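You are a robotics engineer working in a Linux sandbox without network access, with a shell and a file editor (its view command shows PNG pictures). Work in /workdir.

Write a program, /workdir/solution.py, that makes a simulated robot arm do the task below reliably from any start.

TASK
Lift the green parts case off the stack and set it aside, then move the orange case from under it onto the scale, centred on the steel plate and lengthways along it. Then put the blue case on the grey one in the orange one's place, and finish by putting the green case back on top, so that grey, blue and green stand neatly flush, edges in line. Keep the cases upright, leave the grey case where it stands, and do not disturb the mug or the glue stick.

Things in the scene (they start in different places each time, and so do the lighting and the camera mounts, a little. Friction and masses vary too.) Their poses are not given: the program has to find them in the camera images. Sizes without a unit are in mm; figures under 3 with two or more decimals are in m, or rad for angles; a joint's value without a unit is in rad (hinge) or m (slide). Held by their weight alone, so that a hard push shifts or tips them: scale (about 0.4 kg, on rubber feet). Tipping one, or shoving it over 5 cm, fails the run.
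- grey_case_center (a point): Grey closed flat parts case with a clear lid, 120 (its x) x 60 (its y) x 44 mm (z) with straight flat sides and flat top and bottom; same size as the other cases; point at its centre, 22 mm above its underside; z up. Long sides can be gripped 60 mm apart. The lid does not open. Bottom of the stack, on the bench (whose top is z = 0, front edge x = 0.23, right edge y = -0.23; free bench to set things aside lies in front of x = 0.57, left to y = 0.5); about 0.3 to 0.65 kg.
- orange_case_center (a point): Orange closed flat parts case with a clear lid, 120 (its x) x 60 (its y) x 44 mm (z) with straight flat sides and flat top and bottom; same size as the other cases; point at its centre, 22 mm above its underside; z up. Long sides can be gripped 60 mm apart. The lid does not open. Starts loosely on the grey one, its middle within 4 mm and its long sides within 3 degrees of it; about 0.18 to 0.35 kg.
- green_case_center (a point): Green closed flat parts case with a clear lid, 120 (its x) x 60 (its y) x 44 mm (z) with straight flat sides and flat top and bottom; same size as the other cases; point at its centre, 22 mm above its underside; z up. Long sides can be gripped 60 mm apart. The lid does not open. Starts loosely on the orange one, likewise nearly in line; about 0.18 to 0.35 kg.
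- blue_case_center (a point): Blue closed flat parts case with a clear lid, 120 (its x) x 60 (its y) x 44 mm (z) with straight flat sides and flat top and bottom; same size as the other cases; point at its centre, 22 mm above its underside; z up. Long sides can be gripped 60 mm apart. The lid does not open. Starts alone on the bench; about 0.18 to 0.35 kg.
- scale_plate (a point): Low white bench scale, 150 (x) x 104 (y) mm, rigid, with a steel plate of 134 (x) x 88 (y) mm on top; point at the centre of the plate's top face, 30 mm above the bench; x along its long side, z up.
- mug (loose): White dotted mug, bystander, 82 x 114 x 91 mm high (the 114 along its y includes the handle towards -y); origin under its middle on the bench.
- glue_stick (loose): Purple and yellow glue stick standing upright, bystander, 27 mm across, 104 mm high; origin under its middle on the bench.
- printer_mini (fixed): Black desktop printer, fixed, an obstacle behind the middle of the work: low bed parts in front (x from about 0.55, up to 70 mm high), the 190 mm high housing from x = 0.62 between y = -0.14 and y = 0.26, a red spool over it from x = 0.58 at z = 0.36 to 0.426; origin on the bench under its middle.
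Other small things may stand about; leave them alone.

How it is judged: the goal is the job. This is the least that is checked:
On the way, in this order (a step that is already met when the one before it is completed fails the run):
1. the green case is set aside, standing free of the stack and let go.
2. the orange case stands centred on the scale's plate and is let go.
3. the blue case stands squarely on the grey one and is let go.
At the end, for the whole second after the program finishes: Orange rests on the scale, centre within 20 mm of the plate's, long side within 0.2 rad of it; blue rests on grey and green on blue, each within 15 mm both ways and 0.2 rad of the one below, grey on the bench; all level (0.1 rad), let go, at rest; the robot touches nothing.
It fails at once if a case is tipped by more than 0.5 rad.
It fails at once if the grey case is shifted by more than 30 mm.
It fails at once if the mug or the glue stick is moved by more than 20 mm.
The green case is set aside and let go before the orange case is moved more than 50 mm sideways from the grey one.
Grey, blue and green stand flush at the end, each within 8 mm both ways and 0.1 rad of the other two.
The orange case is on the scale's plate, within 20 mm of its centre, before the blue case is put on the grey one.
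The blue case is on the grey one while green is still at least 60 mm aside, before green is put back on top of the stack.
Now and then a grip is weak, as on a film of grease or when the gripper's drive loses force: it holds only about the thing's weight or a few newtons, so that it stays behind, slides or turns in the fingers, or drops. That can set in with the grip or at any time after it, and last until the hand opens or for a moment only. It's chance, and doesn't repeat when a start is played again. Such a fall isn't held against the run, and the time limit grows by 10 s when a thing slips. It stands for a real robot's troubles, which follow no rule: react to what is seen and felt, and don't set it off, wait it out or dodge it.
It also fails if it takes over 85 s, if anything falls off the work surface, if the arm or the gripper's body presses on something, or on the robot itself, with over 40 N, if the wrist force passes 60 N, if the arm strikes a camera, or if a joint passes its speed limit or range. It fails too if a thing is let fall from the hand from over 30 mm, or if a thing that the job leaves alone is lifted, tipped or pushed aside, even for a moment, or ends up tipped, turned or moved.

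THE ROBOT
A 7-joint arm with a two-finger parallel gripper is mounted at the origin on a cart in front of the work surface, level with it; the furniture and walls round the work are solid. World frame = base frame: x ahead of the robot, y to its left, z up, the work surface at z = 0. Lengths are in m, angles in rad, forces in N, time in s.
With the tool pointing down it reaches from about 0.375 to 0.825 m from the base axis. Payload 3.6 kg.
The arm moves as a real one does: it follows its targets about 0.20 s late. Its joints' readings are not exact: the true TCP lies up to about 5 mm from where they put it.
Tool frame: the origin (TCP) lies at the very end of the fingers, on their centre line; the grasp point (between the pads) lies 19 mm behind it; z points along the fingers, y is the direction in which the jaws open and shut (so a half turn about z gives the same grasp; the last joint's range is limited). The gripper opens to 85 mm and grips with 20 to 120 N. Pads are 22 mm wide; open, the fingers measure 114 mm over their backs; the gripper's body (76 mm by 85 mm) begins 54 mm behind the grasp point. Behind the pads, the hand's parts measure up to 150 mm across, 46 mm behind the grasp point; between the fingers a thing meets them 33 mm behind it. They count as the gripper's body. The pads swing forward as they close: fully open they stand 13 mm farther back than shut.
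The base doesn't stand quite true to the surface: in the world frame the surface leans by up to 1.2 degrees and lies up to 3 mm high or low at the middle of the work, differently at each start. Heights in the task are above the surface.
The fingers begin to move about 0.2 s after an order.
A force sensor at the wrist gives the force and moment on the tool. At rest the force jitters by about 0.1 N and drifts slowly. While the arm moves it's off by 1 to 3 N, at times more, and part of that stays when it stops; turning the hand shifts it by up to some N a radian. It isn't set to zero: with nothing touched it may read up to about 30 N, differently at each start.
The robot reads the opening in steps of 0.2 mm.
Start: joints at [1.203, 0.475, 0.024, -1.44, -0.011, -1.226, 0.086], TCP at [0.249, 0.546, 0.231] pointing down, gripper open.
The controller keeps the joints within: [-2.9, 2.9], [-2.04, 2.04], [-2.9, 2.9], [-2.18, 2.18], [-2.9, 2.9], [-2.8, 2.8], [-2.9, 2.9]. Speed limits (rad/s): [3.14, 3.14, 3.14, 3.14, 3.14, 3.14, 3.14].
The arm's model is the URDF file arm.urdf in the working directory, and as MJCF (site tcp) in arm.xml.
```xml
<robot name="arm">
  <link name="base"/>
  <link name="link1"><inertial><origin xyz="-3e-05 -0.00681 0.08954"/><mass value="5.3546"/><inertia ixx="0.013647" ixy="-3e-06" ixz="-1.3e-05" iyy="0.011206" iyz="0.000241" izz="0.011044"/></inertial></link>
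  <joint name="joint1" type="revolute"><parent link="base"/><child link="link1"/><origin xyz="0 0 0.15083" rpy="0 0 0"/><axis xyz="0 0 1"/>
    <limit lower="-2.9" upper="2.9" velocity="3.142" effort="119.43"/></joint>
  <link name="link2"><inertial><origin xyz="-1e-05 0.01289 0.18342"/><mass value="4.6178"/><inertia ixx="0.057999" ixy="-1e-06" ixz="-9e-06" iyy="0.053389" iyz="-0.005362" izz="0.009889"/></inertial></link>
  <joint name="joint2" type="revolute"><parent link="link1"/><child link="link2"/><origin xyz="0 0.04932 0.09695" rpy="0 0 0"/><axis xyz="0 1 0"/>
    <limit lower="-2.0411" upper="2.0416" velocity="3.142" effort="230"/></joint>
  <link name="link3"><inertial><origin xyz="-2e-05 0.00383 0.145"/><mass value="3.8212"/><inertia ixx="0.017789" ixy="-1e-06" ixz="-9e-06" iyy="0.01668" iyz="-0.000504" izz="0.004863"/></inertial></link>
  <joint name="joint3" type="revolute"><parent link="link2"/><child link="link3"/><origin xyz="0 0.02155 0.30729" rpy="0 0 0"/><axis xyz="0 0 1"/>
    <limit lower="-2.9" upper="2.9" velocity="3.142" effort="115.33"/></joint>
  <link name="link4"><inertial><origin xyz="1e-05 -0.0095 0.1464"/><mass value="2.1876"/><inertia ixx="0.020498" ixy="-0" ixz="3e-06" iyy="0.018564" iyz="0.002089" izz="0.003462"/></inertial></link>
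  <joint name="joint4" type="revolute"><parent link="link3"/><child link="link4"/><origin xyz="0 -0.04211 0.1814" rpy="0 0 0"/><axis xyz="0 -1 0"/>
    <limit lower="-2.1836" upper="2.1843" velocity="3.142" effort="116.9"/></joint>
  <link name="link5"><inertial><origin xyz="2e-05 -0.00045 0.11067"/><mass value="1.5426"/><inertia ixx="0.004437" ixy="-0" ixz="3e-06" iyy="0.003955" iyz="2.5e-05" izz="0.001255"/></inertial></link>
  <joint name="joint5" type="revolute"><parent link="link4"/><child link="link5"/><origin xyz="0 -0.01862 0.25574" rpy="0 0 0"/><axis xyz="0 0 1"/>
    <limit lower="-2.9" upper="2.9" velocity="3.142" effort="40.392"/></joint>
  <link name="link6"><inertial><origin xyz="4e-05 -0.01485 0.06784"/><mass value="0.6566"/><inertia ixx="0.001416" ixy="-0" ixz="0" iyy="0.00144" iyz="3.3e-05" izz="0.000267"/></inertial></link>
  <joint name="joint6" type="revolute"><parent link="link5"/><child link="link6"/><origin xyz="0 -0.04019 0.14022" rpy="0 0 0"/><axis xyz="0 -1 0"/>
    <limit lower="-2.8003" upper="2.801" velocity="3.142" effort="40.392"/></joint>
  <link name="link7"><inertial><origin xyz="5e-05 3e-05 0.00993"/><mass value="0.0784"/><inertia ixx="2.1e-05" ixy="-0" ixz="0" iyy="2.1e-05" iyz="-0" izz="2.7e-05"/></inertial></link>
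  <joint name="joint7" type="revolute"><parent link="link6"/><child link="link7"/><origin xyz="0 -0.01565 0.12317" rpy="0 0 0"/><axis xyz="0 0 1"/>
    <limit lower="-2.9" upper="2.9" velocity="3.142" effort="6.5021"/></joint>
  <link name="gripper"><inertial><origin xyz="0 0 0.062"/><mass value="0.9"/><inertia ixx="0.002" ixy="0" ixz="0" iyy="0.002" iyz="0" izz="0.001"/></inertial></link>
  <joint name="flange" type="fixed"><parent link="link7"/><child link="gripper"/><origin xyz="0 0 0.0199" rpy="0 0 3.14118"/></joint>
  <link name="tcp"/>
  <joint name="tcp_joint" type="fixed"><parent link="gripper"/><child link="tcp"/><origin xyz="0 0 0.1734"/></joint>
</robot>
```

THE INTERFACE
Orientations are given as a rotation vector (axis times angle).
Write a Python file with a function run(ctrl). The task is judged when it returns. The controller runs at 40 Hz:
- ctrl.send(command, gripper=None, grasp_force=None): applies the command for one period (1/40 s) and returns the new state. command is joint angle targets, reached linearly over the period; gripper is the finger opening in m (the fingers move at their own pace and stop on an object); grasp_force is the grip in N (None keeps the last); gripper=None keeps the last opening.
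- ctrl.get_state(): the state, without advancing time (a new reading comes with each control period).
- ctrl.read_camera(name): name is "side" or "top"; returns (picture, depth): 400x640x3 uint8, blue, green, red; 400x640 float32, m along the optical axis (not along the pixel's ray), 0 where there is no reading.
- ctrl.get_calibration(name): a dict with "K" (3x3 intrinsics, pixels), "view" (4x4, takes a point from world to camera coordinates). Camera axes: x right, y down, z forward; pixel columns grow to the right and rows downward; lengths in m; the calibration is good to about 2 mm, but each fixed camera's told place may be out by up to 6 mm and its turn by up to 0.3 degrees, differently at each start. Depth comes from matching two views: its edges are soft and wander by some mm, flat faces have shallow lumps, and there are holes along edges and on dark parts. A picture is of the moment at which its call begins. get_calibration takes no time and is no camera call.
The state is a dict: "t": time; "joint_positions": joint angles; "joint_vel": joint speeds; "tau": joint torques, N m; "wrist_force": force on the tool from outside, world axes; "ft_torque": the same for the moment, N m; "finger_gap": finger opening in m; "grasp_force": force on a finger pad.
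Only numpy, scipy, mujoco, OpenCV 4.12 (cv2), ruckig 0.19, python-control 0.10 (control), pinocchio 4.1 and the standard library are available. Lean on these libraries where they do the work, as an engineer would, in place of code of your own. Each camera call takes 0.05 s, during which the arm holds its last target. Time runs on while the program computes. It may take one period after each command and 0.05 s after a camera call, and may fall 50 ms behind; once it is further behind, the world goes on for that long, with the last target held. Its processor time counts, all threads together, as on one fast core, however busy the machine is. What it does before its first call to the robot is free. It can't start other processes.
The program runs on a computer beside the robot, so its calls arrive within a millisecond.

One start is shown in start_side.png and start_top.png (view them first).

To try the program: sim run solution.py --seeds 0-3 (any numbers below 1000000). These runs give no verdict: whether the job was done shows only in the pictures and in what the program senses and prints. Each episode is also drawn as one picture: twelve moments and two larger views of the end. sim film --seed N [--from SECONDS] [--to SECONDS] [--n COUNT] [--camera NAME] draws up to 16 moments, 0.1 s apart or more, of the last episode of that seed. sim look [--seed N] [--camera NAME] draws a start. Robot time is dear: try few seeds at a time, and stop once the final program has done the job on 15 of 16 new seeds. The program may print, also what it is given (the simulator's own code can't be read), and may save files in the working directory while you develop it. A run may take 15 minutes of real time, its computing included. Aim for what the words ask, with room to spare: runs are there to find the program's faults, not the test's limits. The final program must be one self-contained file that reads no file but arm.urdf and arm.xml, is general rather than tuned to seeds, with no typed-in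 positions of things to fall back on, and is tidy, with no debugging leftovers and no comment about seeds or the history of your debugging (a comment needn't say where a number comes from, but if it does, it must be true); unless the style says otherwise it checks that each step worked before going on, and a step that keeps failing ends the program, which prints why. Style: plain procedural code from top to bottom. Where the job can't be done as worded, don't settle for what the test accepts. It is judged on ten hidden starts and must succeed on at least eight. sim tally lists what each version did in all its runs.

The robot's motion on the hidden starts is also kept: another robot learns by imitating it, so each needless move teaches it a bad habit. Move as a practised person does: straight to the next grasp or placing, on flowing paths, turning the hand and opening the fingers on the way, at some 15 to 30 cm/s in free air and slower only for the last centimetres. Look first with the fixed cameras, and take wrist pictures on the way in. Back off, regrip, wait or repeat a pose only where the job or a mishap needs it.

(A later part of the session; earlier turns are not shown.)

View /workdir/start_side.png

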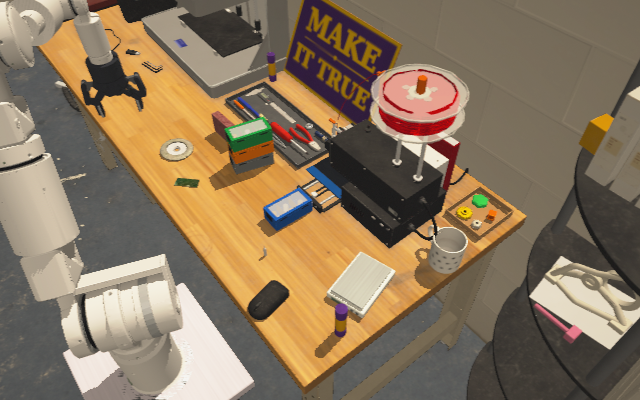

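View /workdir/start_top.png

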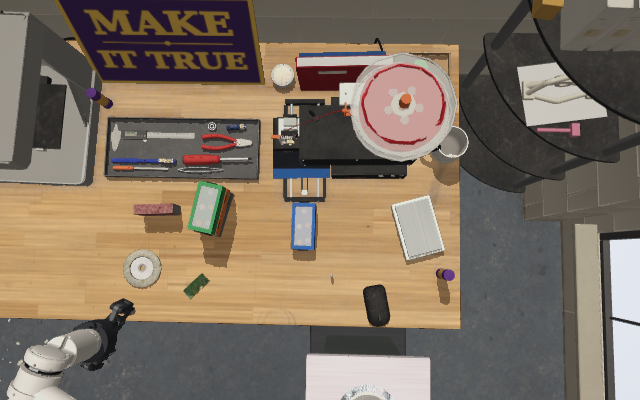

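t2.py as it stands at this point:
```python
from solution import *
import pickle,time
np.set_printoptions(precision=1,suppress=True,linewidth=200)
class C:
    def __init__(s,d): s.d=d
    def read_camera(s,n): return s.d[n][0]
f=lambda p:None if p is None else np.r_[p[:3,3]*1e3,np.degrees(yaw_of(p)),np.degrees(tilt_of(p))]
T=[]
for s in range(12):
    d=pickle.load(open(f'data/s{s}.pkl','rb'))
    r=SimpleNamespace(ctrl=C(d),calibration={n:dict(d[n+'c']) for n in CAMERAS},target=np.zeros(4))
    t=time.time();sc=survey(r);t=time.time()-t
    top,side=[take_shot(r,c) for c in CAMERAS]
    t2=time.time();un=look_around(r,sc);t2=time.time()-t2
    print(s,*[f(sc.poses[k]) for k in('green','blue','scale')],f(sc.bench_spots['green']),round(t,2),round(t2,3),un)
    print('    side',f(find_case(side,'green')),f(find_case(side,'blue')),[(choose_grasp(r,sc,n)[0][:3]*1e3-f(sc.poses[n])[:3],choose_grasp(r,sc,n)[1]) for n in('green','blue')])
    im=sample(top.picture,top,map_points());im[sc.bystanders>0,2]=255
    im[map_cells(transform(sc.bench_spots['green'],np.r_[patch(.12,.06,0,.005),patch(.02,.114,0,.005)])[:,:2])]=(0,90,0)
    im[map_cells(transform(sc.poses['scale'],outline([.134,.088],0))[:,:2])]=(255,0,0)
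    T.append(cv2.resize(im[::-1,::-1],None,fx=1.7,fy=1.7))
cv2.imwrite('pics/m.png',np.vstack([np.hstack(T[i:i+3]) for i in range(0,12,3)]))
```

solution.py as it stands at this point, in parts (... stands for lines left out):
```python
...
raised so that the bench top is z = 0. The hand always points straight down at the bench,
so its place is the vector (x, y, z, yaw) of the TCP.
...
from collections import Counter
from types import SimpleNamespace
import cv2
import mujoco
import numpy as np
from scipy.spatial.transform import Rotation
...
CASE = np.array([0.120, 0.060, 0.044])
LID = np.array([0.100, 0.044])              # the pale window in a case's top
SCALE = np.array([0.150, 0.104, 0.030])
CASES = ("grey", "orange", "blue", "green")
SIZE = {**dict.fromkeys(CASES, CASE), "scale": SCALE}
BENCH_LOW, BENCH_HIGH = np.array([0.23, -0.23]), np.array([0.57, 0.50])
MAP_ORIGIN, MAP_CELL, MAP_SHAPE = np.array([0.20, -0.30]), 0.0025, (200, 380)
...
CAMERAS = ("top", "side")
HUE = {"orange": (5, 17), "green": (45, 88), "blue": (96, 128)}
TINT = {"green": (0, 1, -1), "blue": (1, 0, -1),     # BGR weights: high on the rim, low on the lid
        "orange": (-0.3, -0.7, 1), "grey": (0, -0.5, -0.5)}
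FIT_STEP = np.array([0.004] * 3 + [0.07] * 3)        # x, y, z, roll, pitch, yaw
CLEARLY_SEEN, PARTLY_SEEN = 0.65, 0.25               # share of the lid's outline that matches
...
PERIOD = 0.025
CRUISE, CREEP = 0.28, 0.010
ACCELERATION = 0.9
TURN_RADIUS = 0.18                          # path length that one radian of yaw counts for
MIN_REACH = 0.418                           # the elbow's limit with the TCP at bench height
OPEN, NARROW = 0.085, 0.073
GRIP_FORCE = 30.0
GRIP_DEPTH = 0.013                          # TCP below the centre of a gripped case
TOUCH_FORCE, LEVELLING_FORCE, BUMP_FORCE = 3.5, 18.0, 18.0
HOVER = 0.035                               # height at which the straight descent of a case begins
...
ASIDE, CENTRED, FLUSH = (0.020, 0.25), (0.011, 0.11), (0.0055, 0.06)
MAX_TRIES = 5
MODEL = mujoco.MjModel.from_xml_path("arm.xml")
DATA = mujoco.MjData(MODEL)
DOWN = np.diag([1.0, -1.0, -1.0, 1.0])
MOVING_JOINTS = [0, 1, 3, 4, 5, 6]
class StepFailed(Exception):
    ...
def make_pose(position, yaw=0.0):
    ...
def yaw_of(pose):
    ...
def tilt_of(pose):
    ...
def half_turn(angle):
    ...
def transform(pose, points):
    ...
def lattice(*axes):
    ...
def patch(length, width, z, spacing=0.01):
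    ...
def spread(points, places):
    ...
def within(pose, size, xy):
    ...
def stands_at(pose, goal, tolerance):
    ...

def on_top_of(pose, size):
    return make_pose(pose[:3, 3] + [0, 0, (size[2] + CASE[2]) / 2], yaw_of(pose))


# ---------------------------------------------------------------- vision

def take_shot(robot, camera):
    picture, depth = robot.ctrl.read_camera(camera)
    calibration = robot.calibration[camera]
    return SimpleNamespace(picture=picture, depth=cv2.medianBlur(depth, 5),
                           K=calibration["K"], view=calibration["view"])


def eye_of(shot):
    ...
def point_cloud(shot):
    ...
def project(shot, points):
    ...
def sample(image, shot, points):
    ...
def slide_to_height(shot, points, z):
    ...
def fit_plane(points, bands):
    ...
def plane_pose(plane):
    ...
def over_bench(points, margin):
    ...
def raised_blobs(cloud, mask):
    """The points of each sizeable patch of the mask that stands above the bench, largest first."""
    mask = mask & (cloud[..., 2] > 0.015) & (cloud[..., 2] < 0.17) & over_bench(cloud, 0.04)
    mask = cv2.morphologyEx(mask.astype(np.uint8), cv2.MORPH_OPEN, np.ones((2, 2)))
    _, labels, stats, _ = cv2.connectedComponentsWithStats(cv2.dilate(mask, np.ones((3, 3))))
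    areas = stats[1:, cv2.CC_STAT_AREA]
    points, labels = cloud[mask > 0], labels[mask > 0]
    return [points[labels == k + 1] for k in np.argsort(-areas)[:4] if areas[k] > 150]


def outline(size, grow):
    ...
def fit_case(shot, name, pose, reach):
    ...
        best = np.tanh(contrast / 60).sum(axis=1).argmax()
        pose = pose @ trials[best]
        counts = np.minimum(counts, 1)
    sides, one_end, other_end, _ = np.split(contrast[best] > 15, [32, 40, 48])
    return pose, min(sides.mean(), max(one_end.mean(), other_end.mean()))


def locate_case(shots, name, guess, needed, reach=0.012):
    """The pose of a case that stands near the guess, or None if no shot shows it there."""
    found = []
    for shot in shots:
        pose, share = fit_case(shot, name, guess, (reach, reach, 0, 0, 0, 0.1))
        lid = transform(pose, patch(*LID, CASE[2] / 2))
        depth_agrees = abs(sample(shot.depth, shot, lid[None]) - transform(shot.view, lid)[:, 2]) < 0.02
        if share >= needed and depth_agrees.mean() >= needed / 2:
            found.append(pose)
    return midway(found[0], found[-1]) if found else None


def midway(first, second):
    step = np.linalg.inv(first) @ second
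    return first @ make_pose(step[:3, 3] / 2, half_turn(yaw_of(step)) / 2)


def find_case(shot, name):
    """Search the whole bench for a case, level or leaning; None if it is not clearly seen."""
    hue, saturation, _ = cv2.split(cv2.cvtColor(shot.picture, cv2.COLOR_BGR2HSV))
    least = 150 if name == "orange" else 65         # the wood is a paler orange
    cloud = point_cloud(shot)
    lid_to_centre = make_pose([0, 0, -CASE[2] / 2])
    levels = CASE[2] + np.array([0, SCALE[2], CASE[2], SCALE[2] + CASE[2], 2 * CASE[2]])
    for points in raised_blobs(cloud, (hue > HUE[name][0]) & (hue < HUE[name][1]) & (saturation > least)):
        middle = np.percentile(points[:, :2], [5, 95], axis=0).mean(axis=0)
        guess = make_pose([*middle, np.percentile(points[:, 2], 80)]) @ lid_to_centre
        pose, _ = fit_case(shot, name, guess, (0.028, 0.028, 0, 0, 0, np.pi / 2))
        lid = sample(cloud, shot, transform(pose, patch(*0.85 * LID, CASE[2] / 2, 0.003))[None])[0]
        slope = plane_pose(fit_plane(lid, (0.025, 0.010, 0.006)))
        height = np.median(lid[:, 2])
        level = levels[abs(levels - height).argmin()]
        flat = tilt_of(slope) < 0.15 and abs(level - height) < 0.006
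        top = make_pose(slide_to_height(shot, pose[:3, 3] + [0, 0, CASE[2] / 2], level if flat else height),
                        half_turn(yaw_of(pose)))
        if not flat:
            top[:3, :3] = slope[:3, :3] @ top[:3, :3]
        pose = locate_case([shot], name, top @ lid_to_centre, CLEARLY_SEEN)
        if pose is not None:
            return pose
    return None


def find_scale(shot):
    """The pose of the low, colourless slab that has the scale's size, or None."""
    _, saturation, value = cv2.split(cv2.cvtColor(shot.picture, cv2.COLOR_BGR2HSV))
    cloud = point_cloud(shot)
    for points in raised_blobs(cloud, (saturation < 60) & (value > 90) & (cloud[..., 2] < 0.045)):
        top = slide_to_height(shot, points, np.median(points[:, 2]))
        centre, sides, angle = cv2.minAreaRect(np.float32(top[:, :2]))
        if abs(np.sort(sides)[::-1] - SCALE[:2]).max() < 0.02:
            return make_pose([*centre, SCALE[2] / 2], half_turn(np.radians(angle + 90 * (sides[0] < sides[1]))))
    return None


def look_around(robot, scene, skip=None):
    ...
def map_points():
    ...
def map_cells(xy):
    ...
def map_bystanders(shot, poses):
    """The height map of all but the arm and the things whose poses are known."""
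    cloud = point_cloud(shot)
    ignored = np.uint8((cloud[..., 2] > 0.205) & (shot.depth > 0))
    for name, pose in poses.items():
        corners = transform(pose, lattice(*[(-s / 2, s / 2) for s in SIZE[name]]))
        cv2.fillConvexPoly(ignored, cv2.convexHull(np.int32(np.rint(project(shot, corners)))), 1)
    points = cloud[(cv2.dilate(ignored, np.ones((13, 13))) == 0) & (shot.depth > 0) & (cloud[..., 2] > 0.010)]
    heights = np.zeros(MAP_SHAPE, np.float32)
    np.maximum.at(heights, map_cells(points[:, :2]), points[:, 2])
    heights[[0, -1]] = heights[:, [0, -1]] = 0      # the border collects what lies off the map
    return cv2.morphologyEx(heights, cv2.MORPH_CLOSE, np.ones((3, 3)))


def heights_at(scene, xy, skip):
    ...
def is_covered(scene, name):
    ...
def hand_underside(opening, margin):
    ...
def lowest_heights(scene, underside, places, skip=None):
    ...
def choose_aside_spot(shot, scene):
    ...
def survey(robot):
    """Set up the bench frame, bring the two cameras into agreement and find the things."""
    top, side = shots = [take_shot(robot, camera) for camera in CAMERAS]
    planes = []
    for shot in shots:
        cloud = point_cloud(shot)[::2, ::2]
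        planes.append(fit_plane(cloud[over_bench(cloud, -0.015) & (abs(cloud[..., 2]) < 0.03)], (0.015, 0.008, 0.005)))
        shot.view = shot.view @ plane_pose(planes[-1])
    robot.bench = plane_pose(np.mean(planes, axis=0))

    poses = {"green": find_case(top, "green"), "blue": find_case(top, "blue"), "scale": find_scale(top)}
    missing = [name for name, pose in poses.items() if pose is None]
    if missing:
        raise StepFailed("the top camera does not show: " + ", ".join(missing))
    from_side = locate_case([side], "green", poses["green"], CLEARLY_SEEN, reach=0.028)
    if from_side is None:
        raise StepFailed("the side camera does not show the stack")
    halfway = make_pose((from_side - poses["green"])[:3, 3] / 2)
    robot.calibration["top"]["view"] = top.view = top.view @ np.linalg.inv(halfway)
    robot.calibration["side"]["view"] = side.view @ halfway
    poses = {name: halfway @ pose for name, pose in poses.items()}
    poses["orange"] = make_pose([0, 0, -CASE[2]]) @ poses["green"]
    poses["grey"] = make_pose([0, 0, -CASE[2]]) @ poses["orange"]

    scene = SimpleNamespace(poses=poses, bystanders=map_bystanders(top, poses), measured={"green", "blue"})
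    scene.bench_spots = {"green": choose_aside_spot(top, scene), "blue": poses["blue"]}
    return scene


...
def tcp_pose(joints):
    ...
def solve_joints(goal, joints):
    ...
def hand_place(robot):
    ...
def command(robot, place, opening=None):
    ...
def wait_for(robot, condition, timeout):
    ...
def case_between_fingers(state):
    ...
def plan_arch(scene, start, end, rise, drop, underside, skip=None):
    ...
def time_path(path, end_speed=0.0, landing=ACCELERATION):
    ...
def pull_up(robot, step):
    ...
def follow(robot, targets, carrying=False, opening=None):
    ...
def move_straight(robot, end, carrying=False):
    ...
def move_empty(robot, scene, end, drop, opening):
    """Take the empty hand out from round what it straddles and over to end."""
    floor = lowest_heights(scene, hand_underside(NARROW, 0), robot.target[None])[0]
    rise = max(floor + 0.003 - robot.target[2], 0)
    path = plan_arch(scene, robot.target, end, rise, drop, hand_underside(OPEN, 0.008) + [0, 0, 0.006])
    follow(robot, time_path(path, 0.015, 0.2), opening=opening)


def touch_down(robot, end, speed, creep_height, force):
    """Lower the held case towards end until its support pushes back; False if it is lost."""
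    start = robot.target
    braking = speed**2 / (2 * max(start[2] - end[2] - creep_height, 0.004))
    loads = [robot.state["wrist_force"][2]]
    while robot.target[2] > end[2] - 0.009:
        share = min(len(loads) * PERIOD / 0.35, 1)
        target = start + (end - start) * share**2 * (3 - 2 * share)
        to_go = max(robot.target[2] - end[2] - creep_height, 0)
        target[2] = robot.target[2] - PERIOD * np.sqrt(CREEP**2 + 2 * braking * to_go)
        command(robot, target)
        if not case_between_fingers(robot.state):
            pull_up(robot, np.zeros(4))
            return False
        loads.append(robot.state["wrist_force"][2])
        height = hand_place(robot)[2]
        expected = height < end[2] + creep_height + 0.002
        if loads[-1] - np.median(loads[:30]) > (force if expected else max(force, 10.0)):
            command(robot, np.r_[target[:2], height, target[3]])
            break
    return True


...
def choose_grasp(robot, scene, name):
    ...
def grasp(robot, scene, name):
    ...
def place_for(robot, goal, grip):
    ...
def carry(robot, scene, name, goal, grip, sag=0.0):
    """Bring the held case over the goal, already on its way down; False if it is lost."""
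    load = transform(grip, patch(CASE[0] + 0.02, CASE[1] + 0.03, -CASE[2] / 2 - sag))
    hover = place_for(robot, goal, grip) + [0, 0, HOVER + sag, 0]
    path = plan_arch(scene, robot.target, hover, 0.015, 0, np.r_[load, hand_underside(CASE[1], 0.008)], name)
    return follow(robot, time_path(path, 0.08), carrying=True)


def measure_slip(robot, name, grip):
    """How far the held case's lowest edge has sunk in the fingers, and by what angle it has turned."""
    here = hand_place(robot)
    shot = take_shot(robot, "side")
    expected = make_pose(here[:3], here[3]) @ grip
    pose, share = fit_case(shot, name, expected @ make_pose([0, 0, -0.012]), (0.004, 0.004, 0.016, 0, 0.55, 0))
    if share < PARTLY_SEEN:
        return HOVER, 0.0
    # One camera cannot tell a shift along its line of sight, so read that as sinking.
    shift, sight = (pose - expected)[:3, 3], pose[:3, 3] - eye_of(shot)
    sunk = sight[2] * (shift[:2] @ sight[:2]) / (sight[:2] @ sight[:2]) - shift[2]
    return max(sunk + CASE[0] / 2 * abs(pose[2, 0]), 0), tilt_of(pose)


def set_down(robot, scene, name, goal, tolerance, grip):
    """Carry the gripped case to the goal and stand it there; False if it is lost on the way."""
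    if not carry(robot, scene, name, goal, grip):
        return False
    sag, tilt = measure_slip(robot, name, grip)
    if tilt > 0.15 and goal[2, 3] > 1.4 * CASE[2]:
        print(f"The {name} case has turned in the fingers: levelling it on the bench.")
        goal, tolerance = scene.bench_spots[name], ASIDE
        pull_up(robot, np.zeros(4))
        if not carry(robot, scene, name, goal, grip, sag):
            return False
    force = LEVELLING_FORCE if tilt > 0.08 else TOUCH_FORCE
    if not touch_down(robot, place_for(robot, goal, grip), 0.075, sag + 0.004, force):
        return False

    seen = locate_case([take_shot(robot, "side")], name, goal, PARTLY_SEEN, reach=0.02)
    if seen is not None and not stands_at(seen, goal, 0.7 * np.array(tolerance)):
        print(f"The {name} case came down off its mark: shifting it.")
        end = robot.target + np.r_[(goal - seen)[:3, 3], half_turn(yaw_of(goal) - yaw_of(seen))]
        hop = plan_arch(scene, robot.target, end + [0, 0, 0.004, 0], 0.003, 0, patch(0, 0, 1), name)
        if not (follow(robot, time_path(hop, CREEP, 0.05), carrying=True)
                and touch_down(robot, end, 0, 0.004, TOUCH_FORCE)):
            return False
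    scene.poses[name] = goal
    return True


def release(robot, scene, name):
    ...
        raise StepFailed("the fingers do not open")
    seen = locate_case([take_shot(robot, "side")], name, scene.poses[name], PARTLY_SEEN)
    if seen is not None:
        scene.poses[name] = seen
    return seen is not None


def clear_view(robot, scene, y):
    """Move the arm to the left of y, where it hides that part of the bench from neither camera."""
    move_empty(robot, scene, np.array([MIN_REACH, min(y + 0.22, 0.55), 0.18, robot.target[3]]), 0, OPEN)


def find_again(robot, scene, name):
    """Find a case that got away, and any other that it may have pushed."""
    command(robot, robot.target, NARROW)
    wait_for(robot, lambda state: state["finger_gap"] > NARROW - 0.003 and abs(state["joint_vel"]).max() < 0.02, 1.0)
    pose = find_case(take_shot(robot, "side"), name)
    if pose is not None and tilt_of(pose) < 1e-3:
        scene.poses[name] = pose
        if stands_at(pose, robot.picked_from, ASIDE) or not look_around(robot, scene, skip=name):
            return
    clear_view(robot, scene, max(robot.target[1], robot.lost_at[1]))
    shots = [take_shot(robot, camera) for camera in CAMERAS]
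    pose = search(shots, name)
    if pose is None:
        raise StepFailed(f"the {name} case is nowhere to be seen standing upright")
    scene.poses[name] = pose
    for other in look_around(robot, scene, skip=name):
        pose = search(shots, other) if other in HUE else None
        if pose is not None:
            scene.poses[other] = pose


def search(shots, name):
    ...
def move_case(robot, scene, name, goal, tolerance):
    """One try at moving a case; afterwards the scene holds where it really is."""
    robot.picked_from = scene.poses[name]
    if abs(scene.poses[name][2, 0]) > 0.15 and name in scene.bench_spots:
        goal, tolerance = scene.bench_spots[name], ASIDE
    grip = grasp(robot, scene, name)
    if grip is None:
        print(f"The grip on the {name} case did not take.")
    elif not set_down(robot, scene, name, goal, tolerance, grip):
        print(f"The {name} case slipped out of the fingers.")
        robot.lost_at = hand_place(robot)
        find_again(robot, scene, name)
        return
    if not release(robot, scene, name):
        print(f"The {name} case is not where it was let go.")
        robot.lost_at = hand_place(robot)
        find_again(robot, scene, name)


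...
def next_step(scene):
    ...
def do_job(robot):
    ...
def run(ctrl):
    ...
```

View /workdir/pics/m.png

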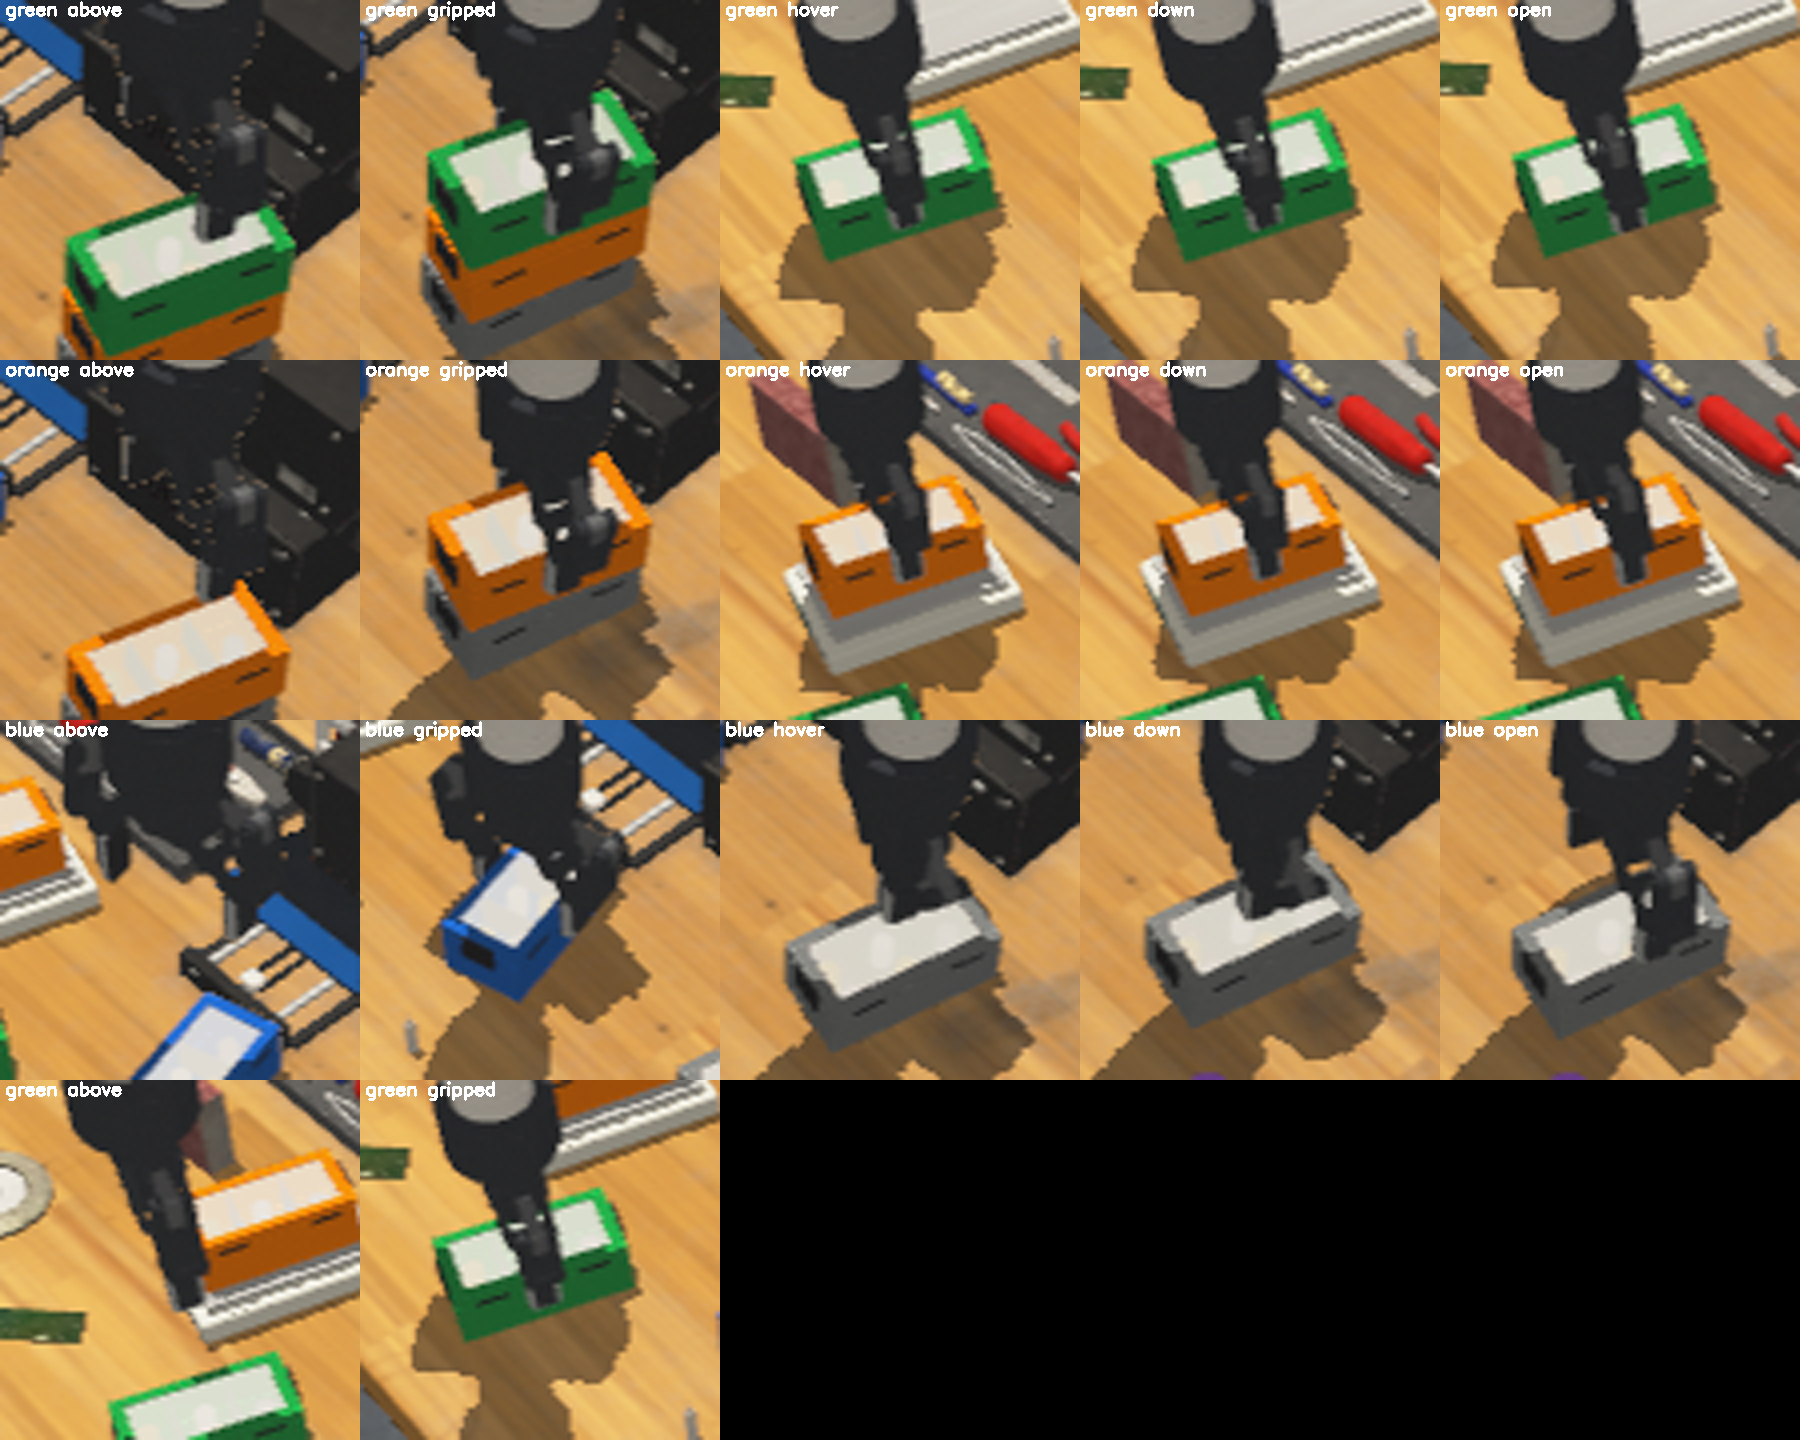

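```bash
cd /workdir; python - <<'E'
s=open('solution.py').read()
def rep(a,b):
    global s
    assert s.count(a)==1,a
    s=s.replace(a,b)
rep('''    return SimpleNamespace(picture=picture, depth=cv2.medianBlur(depth, 5),
                           K=calibration["K"], view=calibration["view"])''','''    nearest = cv2.erode(np.where(depth > 0, depth, np.float32(FAR)), np.ones((7, 7)))
    depth = cv2.medianBlur(np.where(depth > 0, depth, nearest), 5)
    return SimpleNamespace(picture=picture, depth=depth, K=calibration["K"], view=calibration["view"])''')
rep('def take_shot(robot, camera):\n','def take_shot(robot, camera):\n    """A picture with its calibration and its smoothed depth, holes filled from the foreground."""\n')
rep('HUE = {','FAR = 9.0                                   # depth given to holes too wide to fill\nHUE = {')
rep('''    mask = cv2.morphologyEx(mask.astype(np.uint8), cv2.MORPH_OPEN, np.ones((2, 2)))
    _, labels, stats, _ = cv2.connectedComponentsWithStats(cv2.dilate(mask, np.ones((3, 3))))''','''    _, labels, stats, _ = cv2.connectedComponentsWithStats(cv2.dilate(np.uint8(mask), np.ones((3, 3))))''')
rep('cloud[mask > 0], labels[mask > 0]','cloud[mask], labels[mask]')
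rep('''    for points in raised_blobs(cloud, (saturation < 60) & (value > 90) & (cloud[..., 2] < 0.045)):''','''    pale = np.uint8((saturation < 60) & (value > 90) & (cloud[..., 2] < 0.045))
    for points in raised_blobs(cloud, cv2.medianBlur(pale, 3) > 0):''')
rep('np.uint8((cloud[..., 2] > 0.205) & (shot.depth > 0))','np.uint8(cloud[..., 2] > 0.205)')
rep(' & (shot.depth > 0) & (cloud',' & (cloud')
rep('''def find_case(shot, name):
    """Search the whole bench for a case, level or leaning; None if it is not clearly seen."""''','''def find_case(shot, name, lid_height=None):
    """Search the whole bench for a case; None if it is not clearly seen.

    Unless the height of its lid is given, it may stand on anything or lean.
    """''')
rep('''        level = levels[abs(levels - height).argmin()]
        flat = tilt_of(slope) < 0.15 and abs(level - height) < 0.006''','''        level = lid_height or levels[abs(levels - height).argmin()]
        flat = lid_height or (tilt_of(slope) < 0.2 and abs(level - height) < 0.007)''')
rep('''{"green": find_case(top, "green"), "blue": find_case(top, "blue"), "scale": find_scale(top)}''','''{"green": find_case(top, "green", 3 * CASE[2]), "blue": find_case(top, "blue", CASE[2]),
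             "scale": find_scale(top)}''')
open('solution.py','w').write(s)
E
python t2.py | cut -c1-170
cat > dev.py <<'E'
import sys,time,pickle,json,os
sys.path.insert(0,'/workdir')
import numpy as np,cv2
import solution as S
np.set_printoptions(precision=1,suppress=True,linewidth=200)
f=lambda p:None if p is None else np.r_[p[:3,3]*1e3,np.degrees(S.half_turn(S.yaw_of(p))),np.degrees(S.tilt_of(p))]
CFG=json.load(open('cfg.json'))
def run(ctrl):
    L=[];I=[];G=dict(tag='',t0=0,n=0,sh=[])
    now=lambda:ctrl.get_state()['t']
    class C:
        get_state=staticmethod(ctrl.get_state);get_calibration=staticmethod(ctrl.get_calibration)
        def send(s,q,g=None,F=None):
            for n,t in CFG.get('drop',[]):
                if G['n']==n and G['tag'] in('carry','touch_down'):
                    k=len(L)-G['t0']-int(t*40)
                    if k==0:g=.066
                    if k==5:g=0.
            st=ctrl.send(q,g,F);L.append((G['tag'],G['r'].target.copy(),st));return st
        def read_camera(s,n):
            t=now();r=ctrl.read_camera(n);I.append((t,G['tag'],n,r));return r
    def wrap(name,show):
        o=getattr(S,name)
        def w(*a,**k):
            old=G['tag']
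            if name not in('fit_case','locate_case'):G['tag']=name
            if name=='survey':G['r']=a[0]
            if name=='carry':G['n']+=1;G['t0']=len(L)
            n0=len(L);r=o(*a,**k);G['tag']=old;m=show(a,r,n0)
            if m is not None:print(f'{now():.1f}',name,*m)
            return r
        setattr(S,name,w)
    def sv(a,r,n):G['s']=r;return [f(r.poses[k])[[0,1,3]] for k in('green','blue','scale')]+[f(r.bench_spots['green'])[[0,1,3]]]
    pk=lambda n:round(max([np.linalg.norm(x[2]['wrist_force']-G['r'].free_force) for x in L[n:]]+[0]))
    wrap('survey',sv);wrap('fit_case',lambda a,r,n:G['sh'].append(round(float(r[1]),2)))
    def gr(a,r,n):
        h=S.hand_place(a[0]);return a[2],f(np.linalg.inv(S.make_pose(h[:3],h[3]))@a[1].poses[a[2]]),G['sh'][-1],'F',pk(n)
    wrap('grasp',gr);wrap('carry',lambda a,r,n:None)
    wrap('measure_slip',lambda a,r,n:G.update(sl=f'sag {r[0]*1e3:.1f} tilt {r[1]:.2f} q{G["sh"][-1]}'))
    wrap('touch_down',lambda a,r,n:G.update(td=f'dz {(S.hand_place(a[0])[2]-a[1][2])*1e3:.1f}',n0=n))
    wrap('move_case',lambda a,r,n:(G.pop('sl',''),G.pop('td',''),'F',pk(G.pop('n0',n)),'err',f(np.linalg.inv(a[3])@a[1].poses[a[2]]),G['sh'][-1]))
    wrap('find_again',lambda a,r,n:(f(a[1].poses[a[2]]),));wrap('clear_view',lambda a,r,n:())
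    try:S.run(C())
    finally:
        if 's' in G:
            P=G['s'].poses;print(f'{now():.1f} end',*[f(np.linalg.inv(P[a])@P[b])[[0,1,3]] for a,b in(('grey','blue'),('grey','green'),('scale','orange'))])
        pickle.dump((L,[(t,g,n,(p,d.astype('f2'))) for t,g,n,(p,d) in I[-46:]],G['r'].calibration,G['r'].bench,G.get('s')),open('data/r_%d.pkl'%time.time_ns(),'wb'))
E
echo '{}' > cfg.json
cat > go.sh <<'E'
for s in "$@"; do sim run dev.py --seeds $s | grep -v -e '^1 run' -e printed: | sed 's/(forces smoothed.*limit)//'; mv data/r_* data/run$s.pkl; done
E

```

View /workdir/pics/m.png

```text
0 [503.8 -88.7 110.  -17.4   0. ] [475.8 124.7  22.   16.4   0. ] [484.1 381.4  15.  -14.5   0. ] [360.  250.   22.  -17.6   0. ] 0.12 0.014 []
    side [504.  -88.8 110.  -17.2   0. ] [475. 125.  22.  16.   0.] [(array([  0.,   0., -13.]), 0.085), (array([  0.,   0., -13.]), 0.085)]
1 [474.2 143.2 110.   17.    0. ] [508.9 407.   22.    1.    0. ] [ 511.6 -147.    15.    -1.7    0. ] [410.  270.   22.   17.2   0. ] 0.09 0.013 []
    side [474.3 143.1 110.   16.8   0. ] [508.9 405.6  22.    0.8   0. ] [(array([  0.,   0., -13.]), 0.085), (array([  0.,   0., -13.]), 0.085)]
2 [474.2 154.2 110.  -17.6   0. ] [500.9 408.4  22.   16.    0. ] [ 487.8 -112.1   15.   -15.9    0. ] [350.  260.   22.  -17.6   0. ] 0.09 0.013 []
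    side [474.1 154.6 110.  -18.    0. ] [500.5 407.7  22.   16.    0. ] [(array([  0.,   0., -13.]), 0.085), (array([  0.,   0., -13.]), 0.085)]
3 [469.8 143.3 110.   -0.6   0. ] [485.8 366.7  22.    0.2   0. ] [ 530.3 -146.4   15.   -12.     0. ] [430.   10.   22.   -0.4   0. ] 0.09 0.013 []
    side [469.8 143.1 110.   -0.8   0. ] [486.3 366.   22.    0.4   0. ] [(array([  0.,   0., -13.]), 0.085), (array([  0.,   0., -13.]), 0.085)]
4 [526.6 375.6 110.  -10.6   0. ] [462.2 131.   22.    5.4   0. ] [484.2 -75.7  15.  -11.3   0. ] [460.  260.   22.  -10.8   0. ] 0.09 0.013 []
    side [526.7 375.6 110.  -10.4   0. ] [463.1 129.9  22.    5.6   0. ] [(array([  0.,   0., -13.]), 0.085), (array([  0.,   0., -13.]), 0.085)]
5 [464.8 166.3 110.   -3.2   0. ] [490.5 375.1  22.    0.6   0. ] [ 486.6 -125.1   15.    10.2    0. ] [440.   50.   22.   -3.2   0. ] 0.09 0.013 []
    side [464.5 166.3 110.   -3.2   0. ] [489.3 375.2  22.    0.4   0. ] [(array([  0.,   0., -13.]), 0.085), (array([  0.,   0., -13.]), 0.085)]
6 [544.4 -88.6 110.   15.4   0. ] [478.6 138.6  22.  -17.4   0. ] [512.6 407.7  15.  -12.7   0. ] [460.   10.   22.   15.6   0. ] 0.09 0.013 []
    side [544.3 -88.9 110.   15.2   0. ] [478.4 138.4  22.  -18.    0. ] [(array([  0.,   0., -13.]), 0.085), (array([  0.,   0., -13.]), 0.085)]
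7 [479.4 159.3 110.   -4.2   0. ] [503.1 385.3  22.   17.6   0. ] [529.5 -84.7  15.    1.5   0. ] [360.  270.   22.   -4.4   0. ] 0.09 0.013 []
    side [479.2 159.5 110.   -4.    0. ] [502.5 384.2  22.   17.6   0. ] [(array([  0.,   0., -13.]), 0.085), (array([  0.,   0., -13.]), 0.085)]
8 [ 480.9 -120.4  110.     1.4    0. ] [471.1 123.9  22.    9.4   0. ] [526.7 382.3  15.   -4.8   0. ] [460.    0.   22.    1.6   0. ] 0.09 0.013 []
    side [ 480.7 -120.2  110.     1.2    0. ] [471.  123.9  22.    9.2   0. ] [(array([  0.,   0., -13.]), 0.085), (array([  0.,   0., -13.]), 0.085)]
9 [476.2 151.4 110.   -0.2   0. ] [493.9 393.7  22.   10.    0. ] [514.5 -91.8  15.    1.7   0. ] [350.  250.   22.   -0.4   0. ] 0.09 0.013 []
    side [476.1 151.5 110.   -0.4   0. ] [492.9 394.4  22.   10.    0. ] [(array([  0.,   0., -13.]), 0.085), (array([  0.,   0., -13.]), 0.085)]
10 [ 508.5 -115.5  110.   -10.2    0. ] [470.9 150.8  22.   -7.    0. ] [508.8 389.   15.    5.8   0. ] [470.   20.   22.  -10.4   0. ] 0.09 0.013 []
    side [ 508.5 -115.2  110.   -10.     0. ] [470.6 149.7  22.   -6.8   0. ] [(array([  0.,   0., -13.]), 0.085), (array([  0.,   0., -13.]), 0.085)]
11 [464.9 148.4 110.    6.2   0. ] [519.5 365.8  22.   -9.2   0. ] [523.8 -91.   15.   11.1   0. ] [390. 280.  22.   6.   0.] 0.09 0.014 []
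    side [464.8 148.5 110.    6.    0. ] [518.9 365.6  22.   -9.2   0. ] [(array([  0.,   0., -13.]), 0.085), (array([  0.,   0., -13.]), 0.085)]
```

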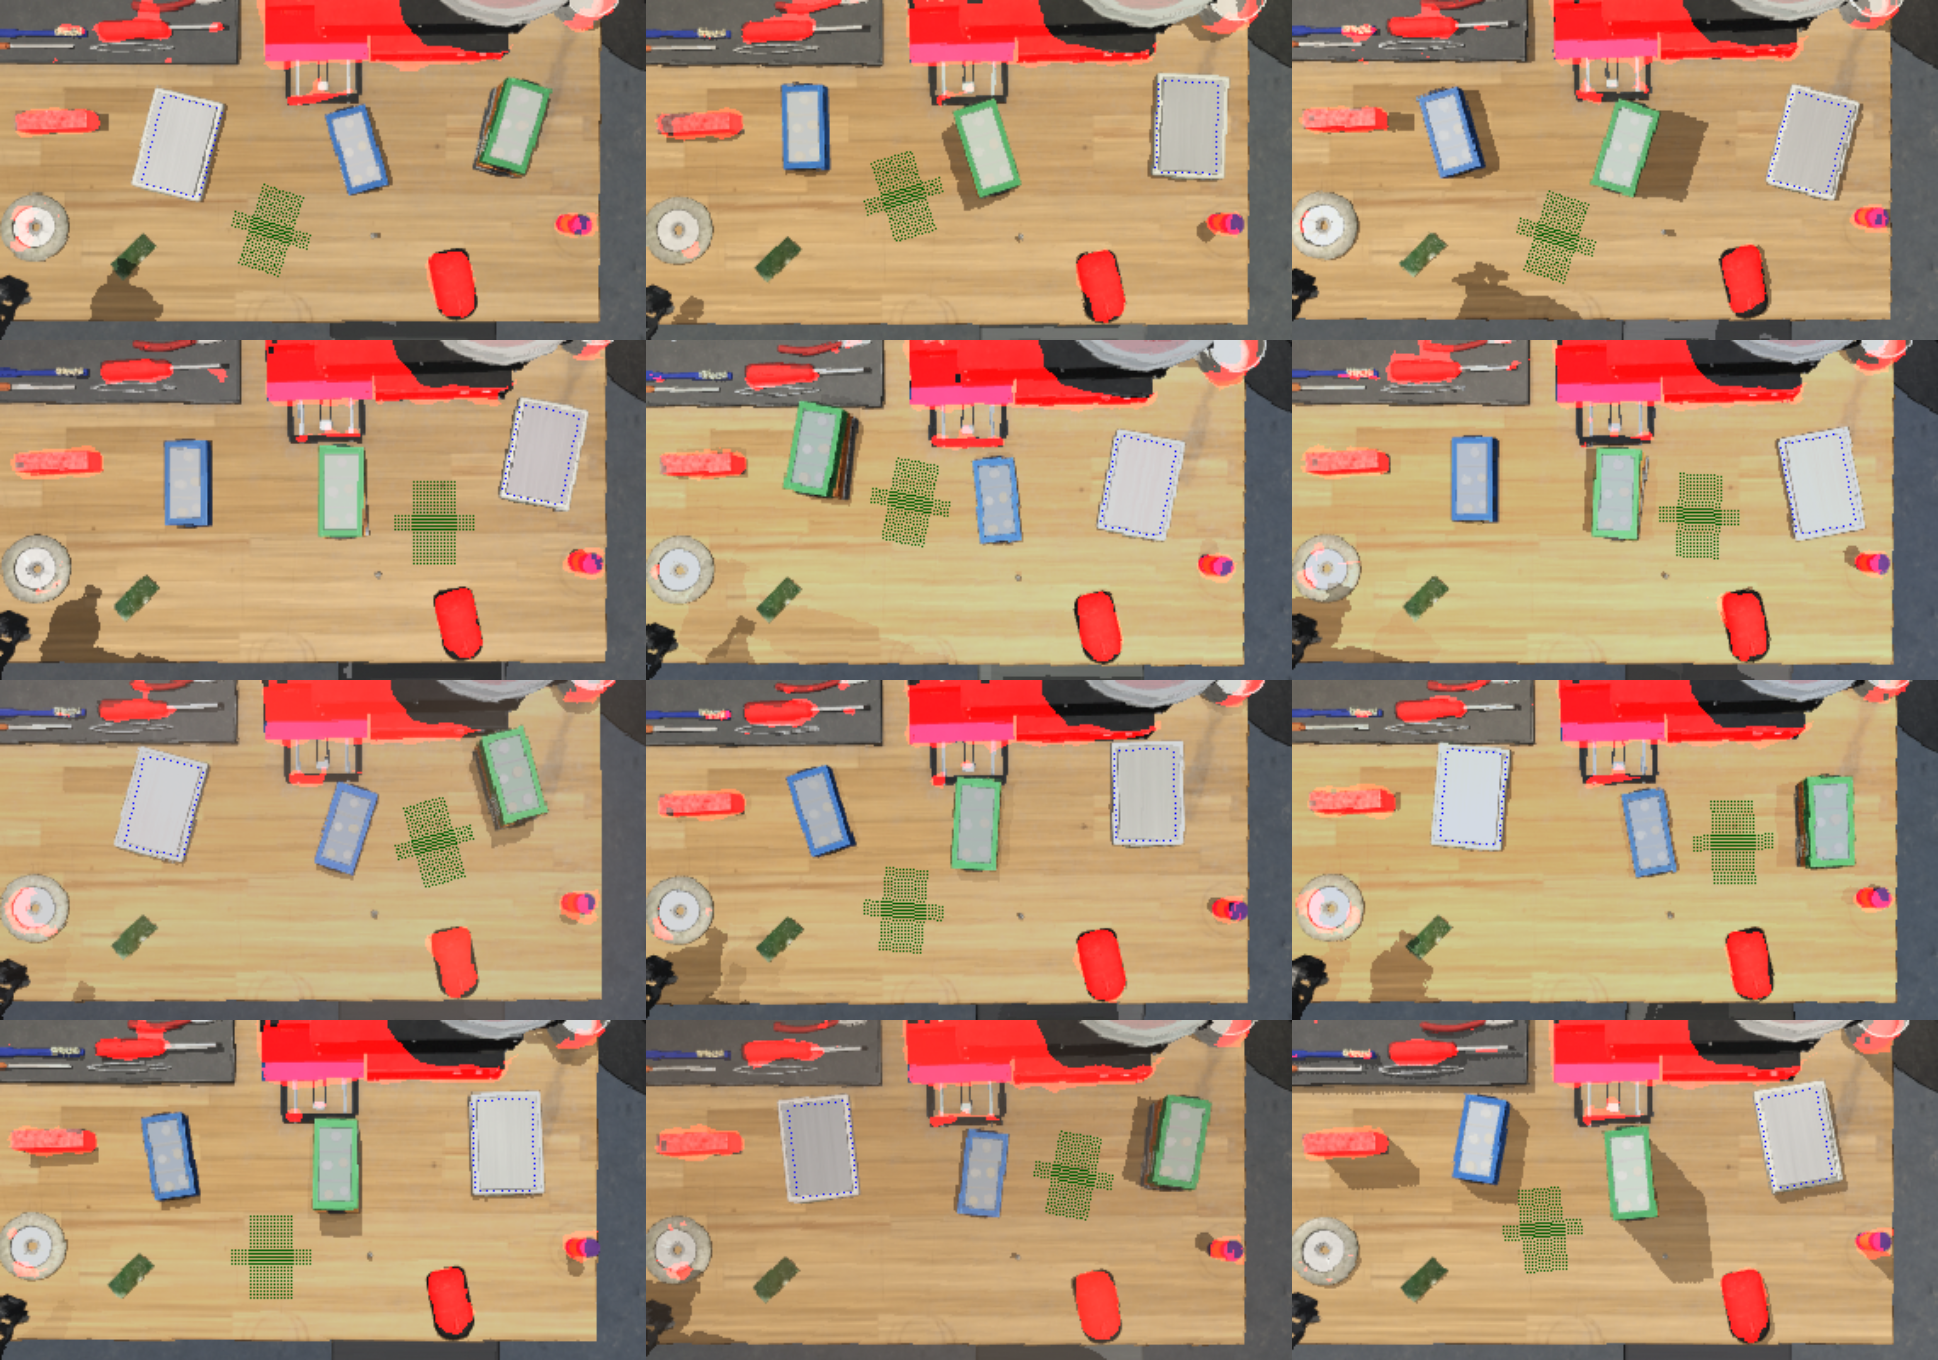

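```bash
cd /workdir; bash go.sh 1 4 6
```

```text
seed 1: ran (31.07 s, 0.24 s of it while the program computed)
  peaks : {'wrist_N': 10.61, 'joint_speed': 0.22}
    0.2 survey [474.2 143.2  17.2] [509.3 408.6   1.2] [ 511.6 -147.    -1.7] [410.  270.   17.2]
    3.5 grasp green [-0.4  0.1 12.4  0.4  0. ] 0.62 F 10
    6.3 move_case sag 0.8 tilt 0.02 q0.53 dz -0.0 F 4 err [ 0.4 -0.8  0.  -0.8  0. ] 0.59
    8.5 grasp orange [-0.8  0.  12.5  0.8  0. ] 0.59 F 4
    11.7 move_case sag 0.0 tilt 0.02 q0.62 dz 0.6 F 9 err [ 0.8  0.4  0.  -0.8  0. ] 0.62
    15.3 grasp blue [-0.5 -2.9 12.4 -0.6  0. ] 0.62 F 3
    18.4 move_case sag 0.3 tilt 0.01 q0.62 dz 0.8 F 10 err [2.8 0.  0.  0.  0. ] 0.62
    20.1 grasp blue [-1.7 -0.7 12.5 -1.2  0. ] 0.62 F 7
    23.1 move_case sag 10.3 tilt 0.08 q0.69 dz -0.0 F 11 err [-1.2  0.   0.   0.4  0. ] 0.69
    25.3 grasp green [-0.3 -1.6 12.5 -1.2  0. ] 0.53 F 5
    28.7 move_case sag 7.9 tilt 0.06 q0.62 dz 0.1 F 10 err [1.2 0.  0.  0.8 0. ] 0.66
    Done: orange is on the scale; grey, blue and green stand flush.
    29.6 end [-0.  -0.2 -0.2] [ 0.2 -0.4 -0.6] [ 1.6 -0.4 -0.4]
seed 1 drawn, picture: /workdir/pics/film_14_1.png
seed 4: stopped at 15.06 s: the program stopped with an error, or used up its computing time (15.06 s, 0.11 s of it while the program computed)
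  peaks : {'wrist_N': 8.23, 'joint_speed': 0.23}
    Traceback (most recent call last):
      File "/workdir/dev.py", line 43, in run
        try:S.run(C())
            ~~~~~^^^^^
      File "/workdir/solution.py", line 758, in run
        do_job(robot)
        ~~~~~~^^^^^^^
      File "/workdir/solution.py", line 742, in do_job
        clear_view(robot, scene, goal[1, 3])
        ~~~~~~~~~~^^^^^^^^^^^^^^^^^^^^^^^^^^
      File "/workdir/dev.py", line 29, in w
        n0=len(L);r=o(*a,**k);G['tag']=old;m=show(a,r,n0)
                    ~^^^^^^^^
      File "/workdir/solution.py", line 661, in clear_view
        move_empty(robot, scene, np.array([MIN_REACH, min(y + 0.22, 0.55), 0.18, robot.target[3]]), 0, OPEN)
        ~~~~~~~~~~^^^^^^^^^^^^^^^^^^^^^^^^^^^^^^^^^^^^^^^^^^^^^^^^^^^^^^^^^^^^^^^^^^^^^^^^^^^^^^^^^^^^^^^^^^
      File "/workdir/solution.py", line 518, in move_empty
        follow(robot, time_path(path, 0.015, 0.2), opening=opening)
                      ~~~~~~~~~^^^^^^^^^^^^^^^^^^
      File "/workdir/solution.py", line 471, in time_path
        bend = np.linalg.norm(np.gradient(np.gradient(path * metric, s, axis=0), s, axis=0), axis=1)
                                          ~~~~~~~~~~~^^^^^^^^^^^^^^^^^^^^^^^^^^
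    IndexError: index 0 is out of bounds for axis 0 with size 0
    0.2 survey [526.6 375.8 -10.8] [461.3 132.3   5.2] [484.2 -75.5 -11.3] [460.  260.  -10.8]
    3.2 grasp green [ 0.5 -0.5 12.4  0.4  0. ] 0.69 F 11
    5.9 move_case sag 0.1 tilt 0.00 q0.59 dz 0.5 F 9 err [ 0.8  0.   0.  -0.4  0. ] 0.66
    8.1 grasp orange [ 0.1  0.3 12.3 -0.1  0. ] 0.62 F 2
    11.6 move_case sag 0.0 tilt 0.01 q0.53 dz 2.0 F 8 err [ 4.   1.2  0.  -0.4  0. ] 0.53
    15.0 clear_view
    15.1 end [ -17.2 -252.5   16.2] [ -42.9 -125.5   -0.2] [ 1.8  2.6 -0.2]
seed 4 drawn, picture: /workdir/pics/film_15_4.png
seed 6: stopped at 16.04 s: the program stopped with an error, or used up its computing time (16.04 s, 0.12 s of it while the program computed)
  peaks : {'wrist_N': 12.95, 'joint_speed': 0.25}
    Traceback (most recent call last):
      File "/workdir/dev.py", line 43, in run
        try:S.run(C())
            ~~~~~^^^^^
      File "/workdir/solution.py", line 758, in run
        do_job(robot)
        ~~~~~~^^^^^^^
      File "/workdir/solution.py", line 742, in do_job
        clear_view(robot, scene, goal[1, 3])
        ~~~~~~~~~~^^^^^^^^^^^^^^^^^^^^^^^^^^
      File "/workdir/dev.py", line 29, in w
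        n0=len(L);r=o(*a,**k);G['tag']=old;m=show(a,r,n0)
                    ~^^^^^^^^
      File "/workdir/solution.py", line 661, in clear_view
        move_empty(robot, scene, np.array([MIN_REACH, min(y + 0.22, 0.55), 0.18, robot.target[3]]), 0, OPEN)
        ~~~~~~~~~~^^^^^^^^^^^^^^^^^^^^^^^^^^^^^^^^^^^^^^^^^^^^^^^^^^^^^^^^^^^^^^^^^^^^^^^^^^^^^^^^^^^^^^^^^^
      File "/workdir/solution.py", line 518, in move_empty
        follow(robot, time_path(path, 0.015, 0.2), opening=opening)
                      ~~~~~~~~~^^^^^^^^^^^^^^^^^^
      File "/workdir/solution.py", line 471, in time_path
        bend = np.linalg.norm(np.gradient(np.gradient(path * metric, s, axis=0), s, axis=0), axis=1)
                                          ~~~~~~~~~~~^^^^^^^^^^^^^^^^^^^^^^^^^^
    IndexError: index 0 is out of bounds for axis 0 with size 0
    0.2 survey [544.3 -89.1  15.6] [478.3 138.2 -17.2] [512.5 407.3 -12.7] [460.   10.   15.6]
    4.3 grasp green [-0.8  0.2 12.3  0.4  0. ] 0.75 F 5
    7.5 move_case sag 7.0 tilt 0.05 q0.69 dz 0.5 F 14 err [0.4 0.  0.  0.8 0. ] 0.72
    9.7 grasp orange [-0.  -0.4 12.4  0.4  0. ] 0.72 F 3
    13.8 move_case sag 1.6 tilt 0.01 q0.69 dz 0.4 F 5 err [-1.2 -0.4  0.  -0.4  0. ] 0.72
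    15.9 clear_view
    16.0 end [ -2.  236.7 -33.7] [-54.2 117.3  -0.2] [-2.4 -0.4  0.6]
seed 6 drawn, picture: /workdir/pics/film_16_6.png
```

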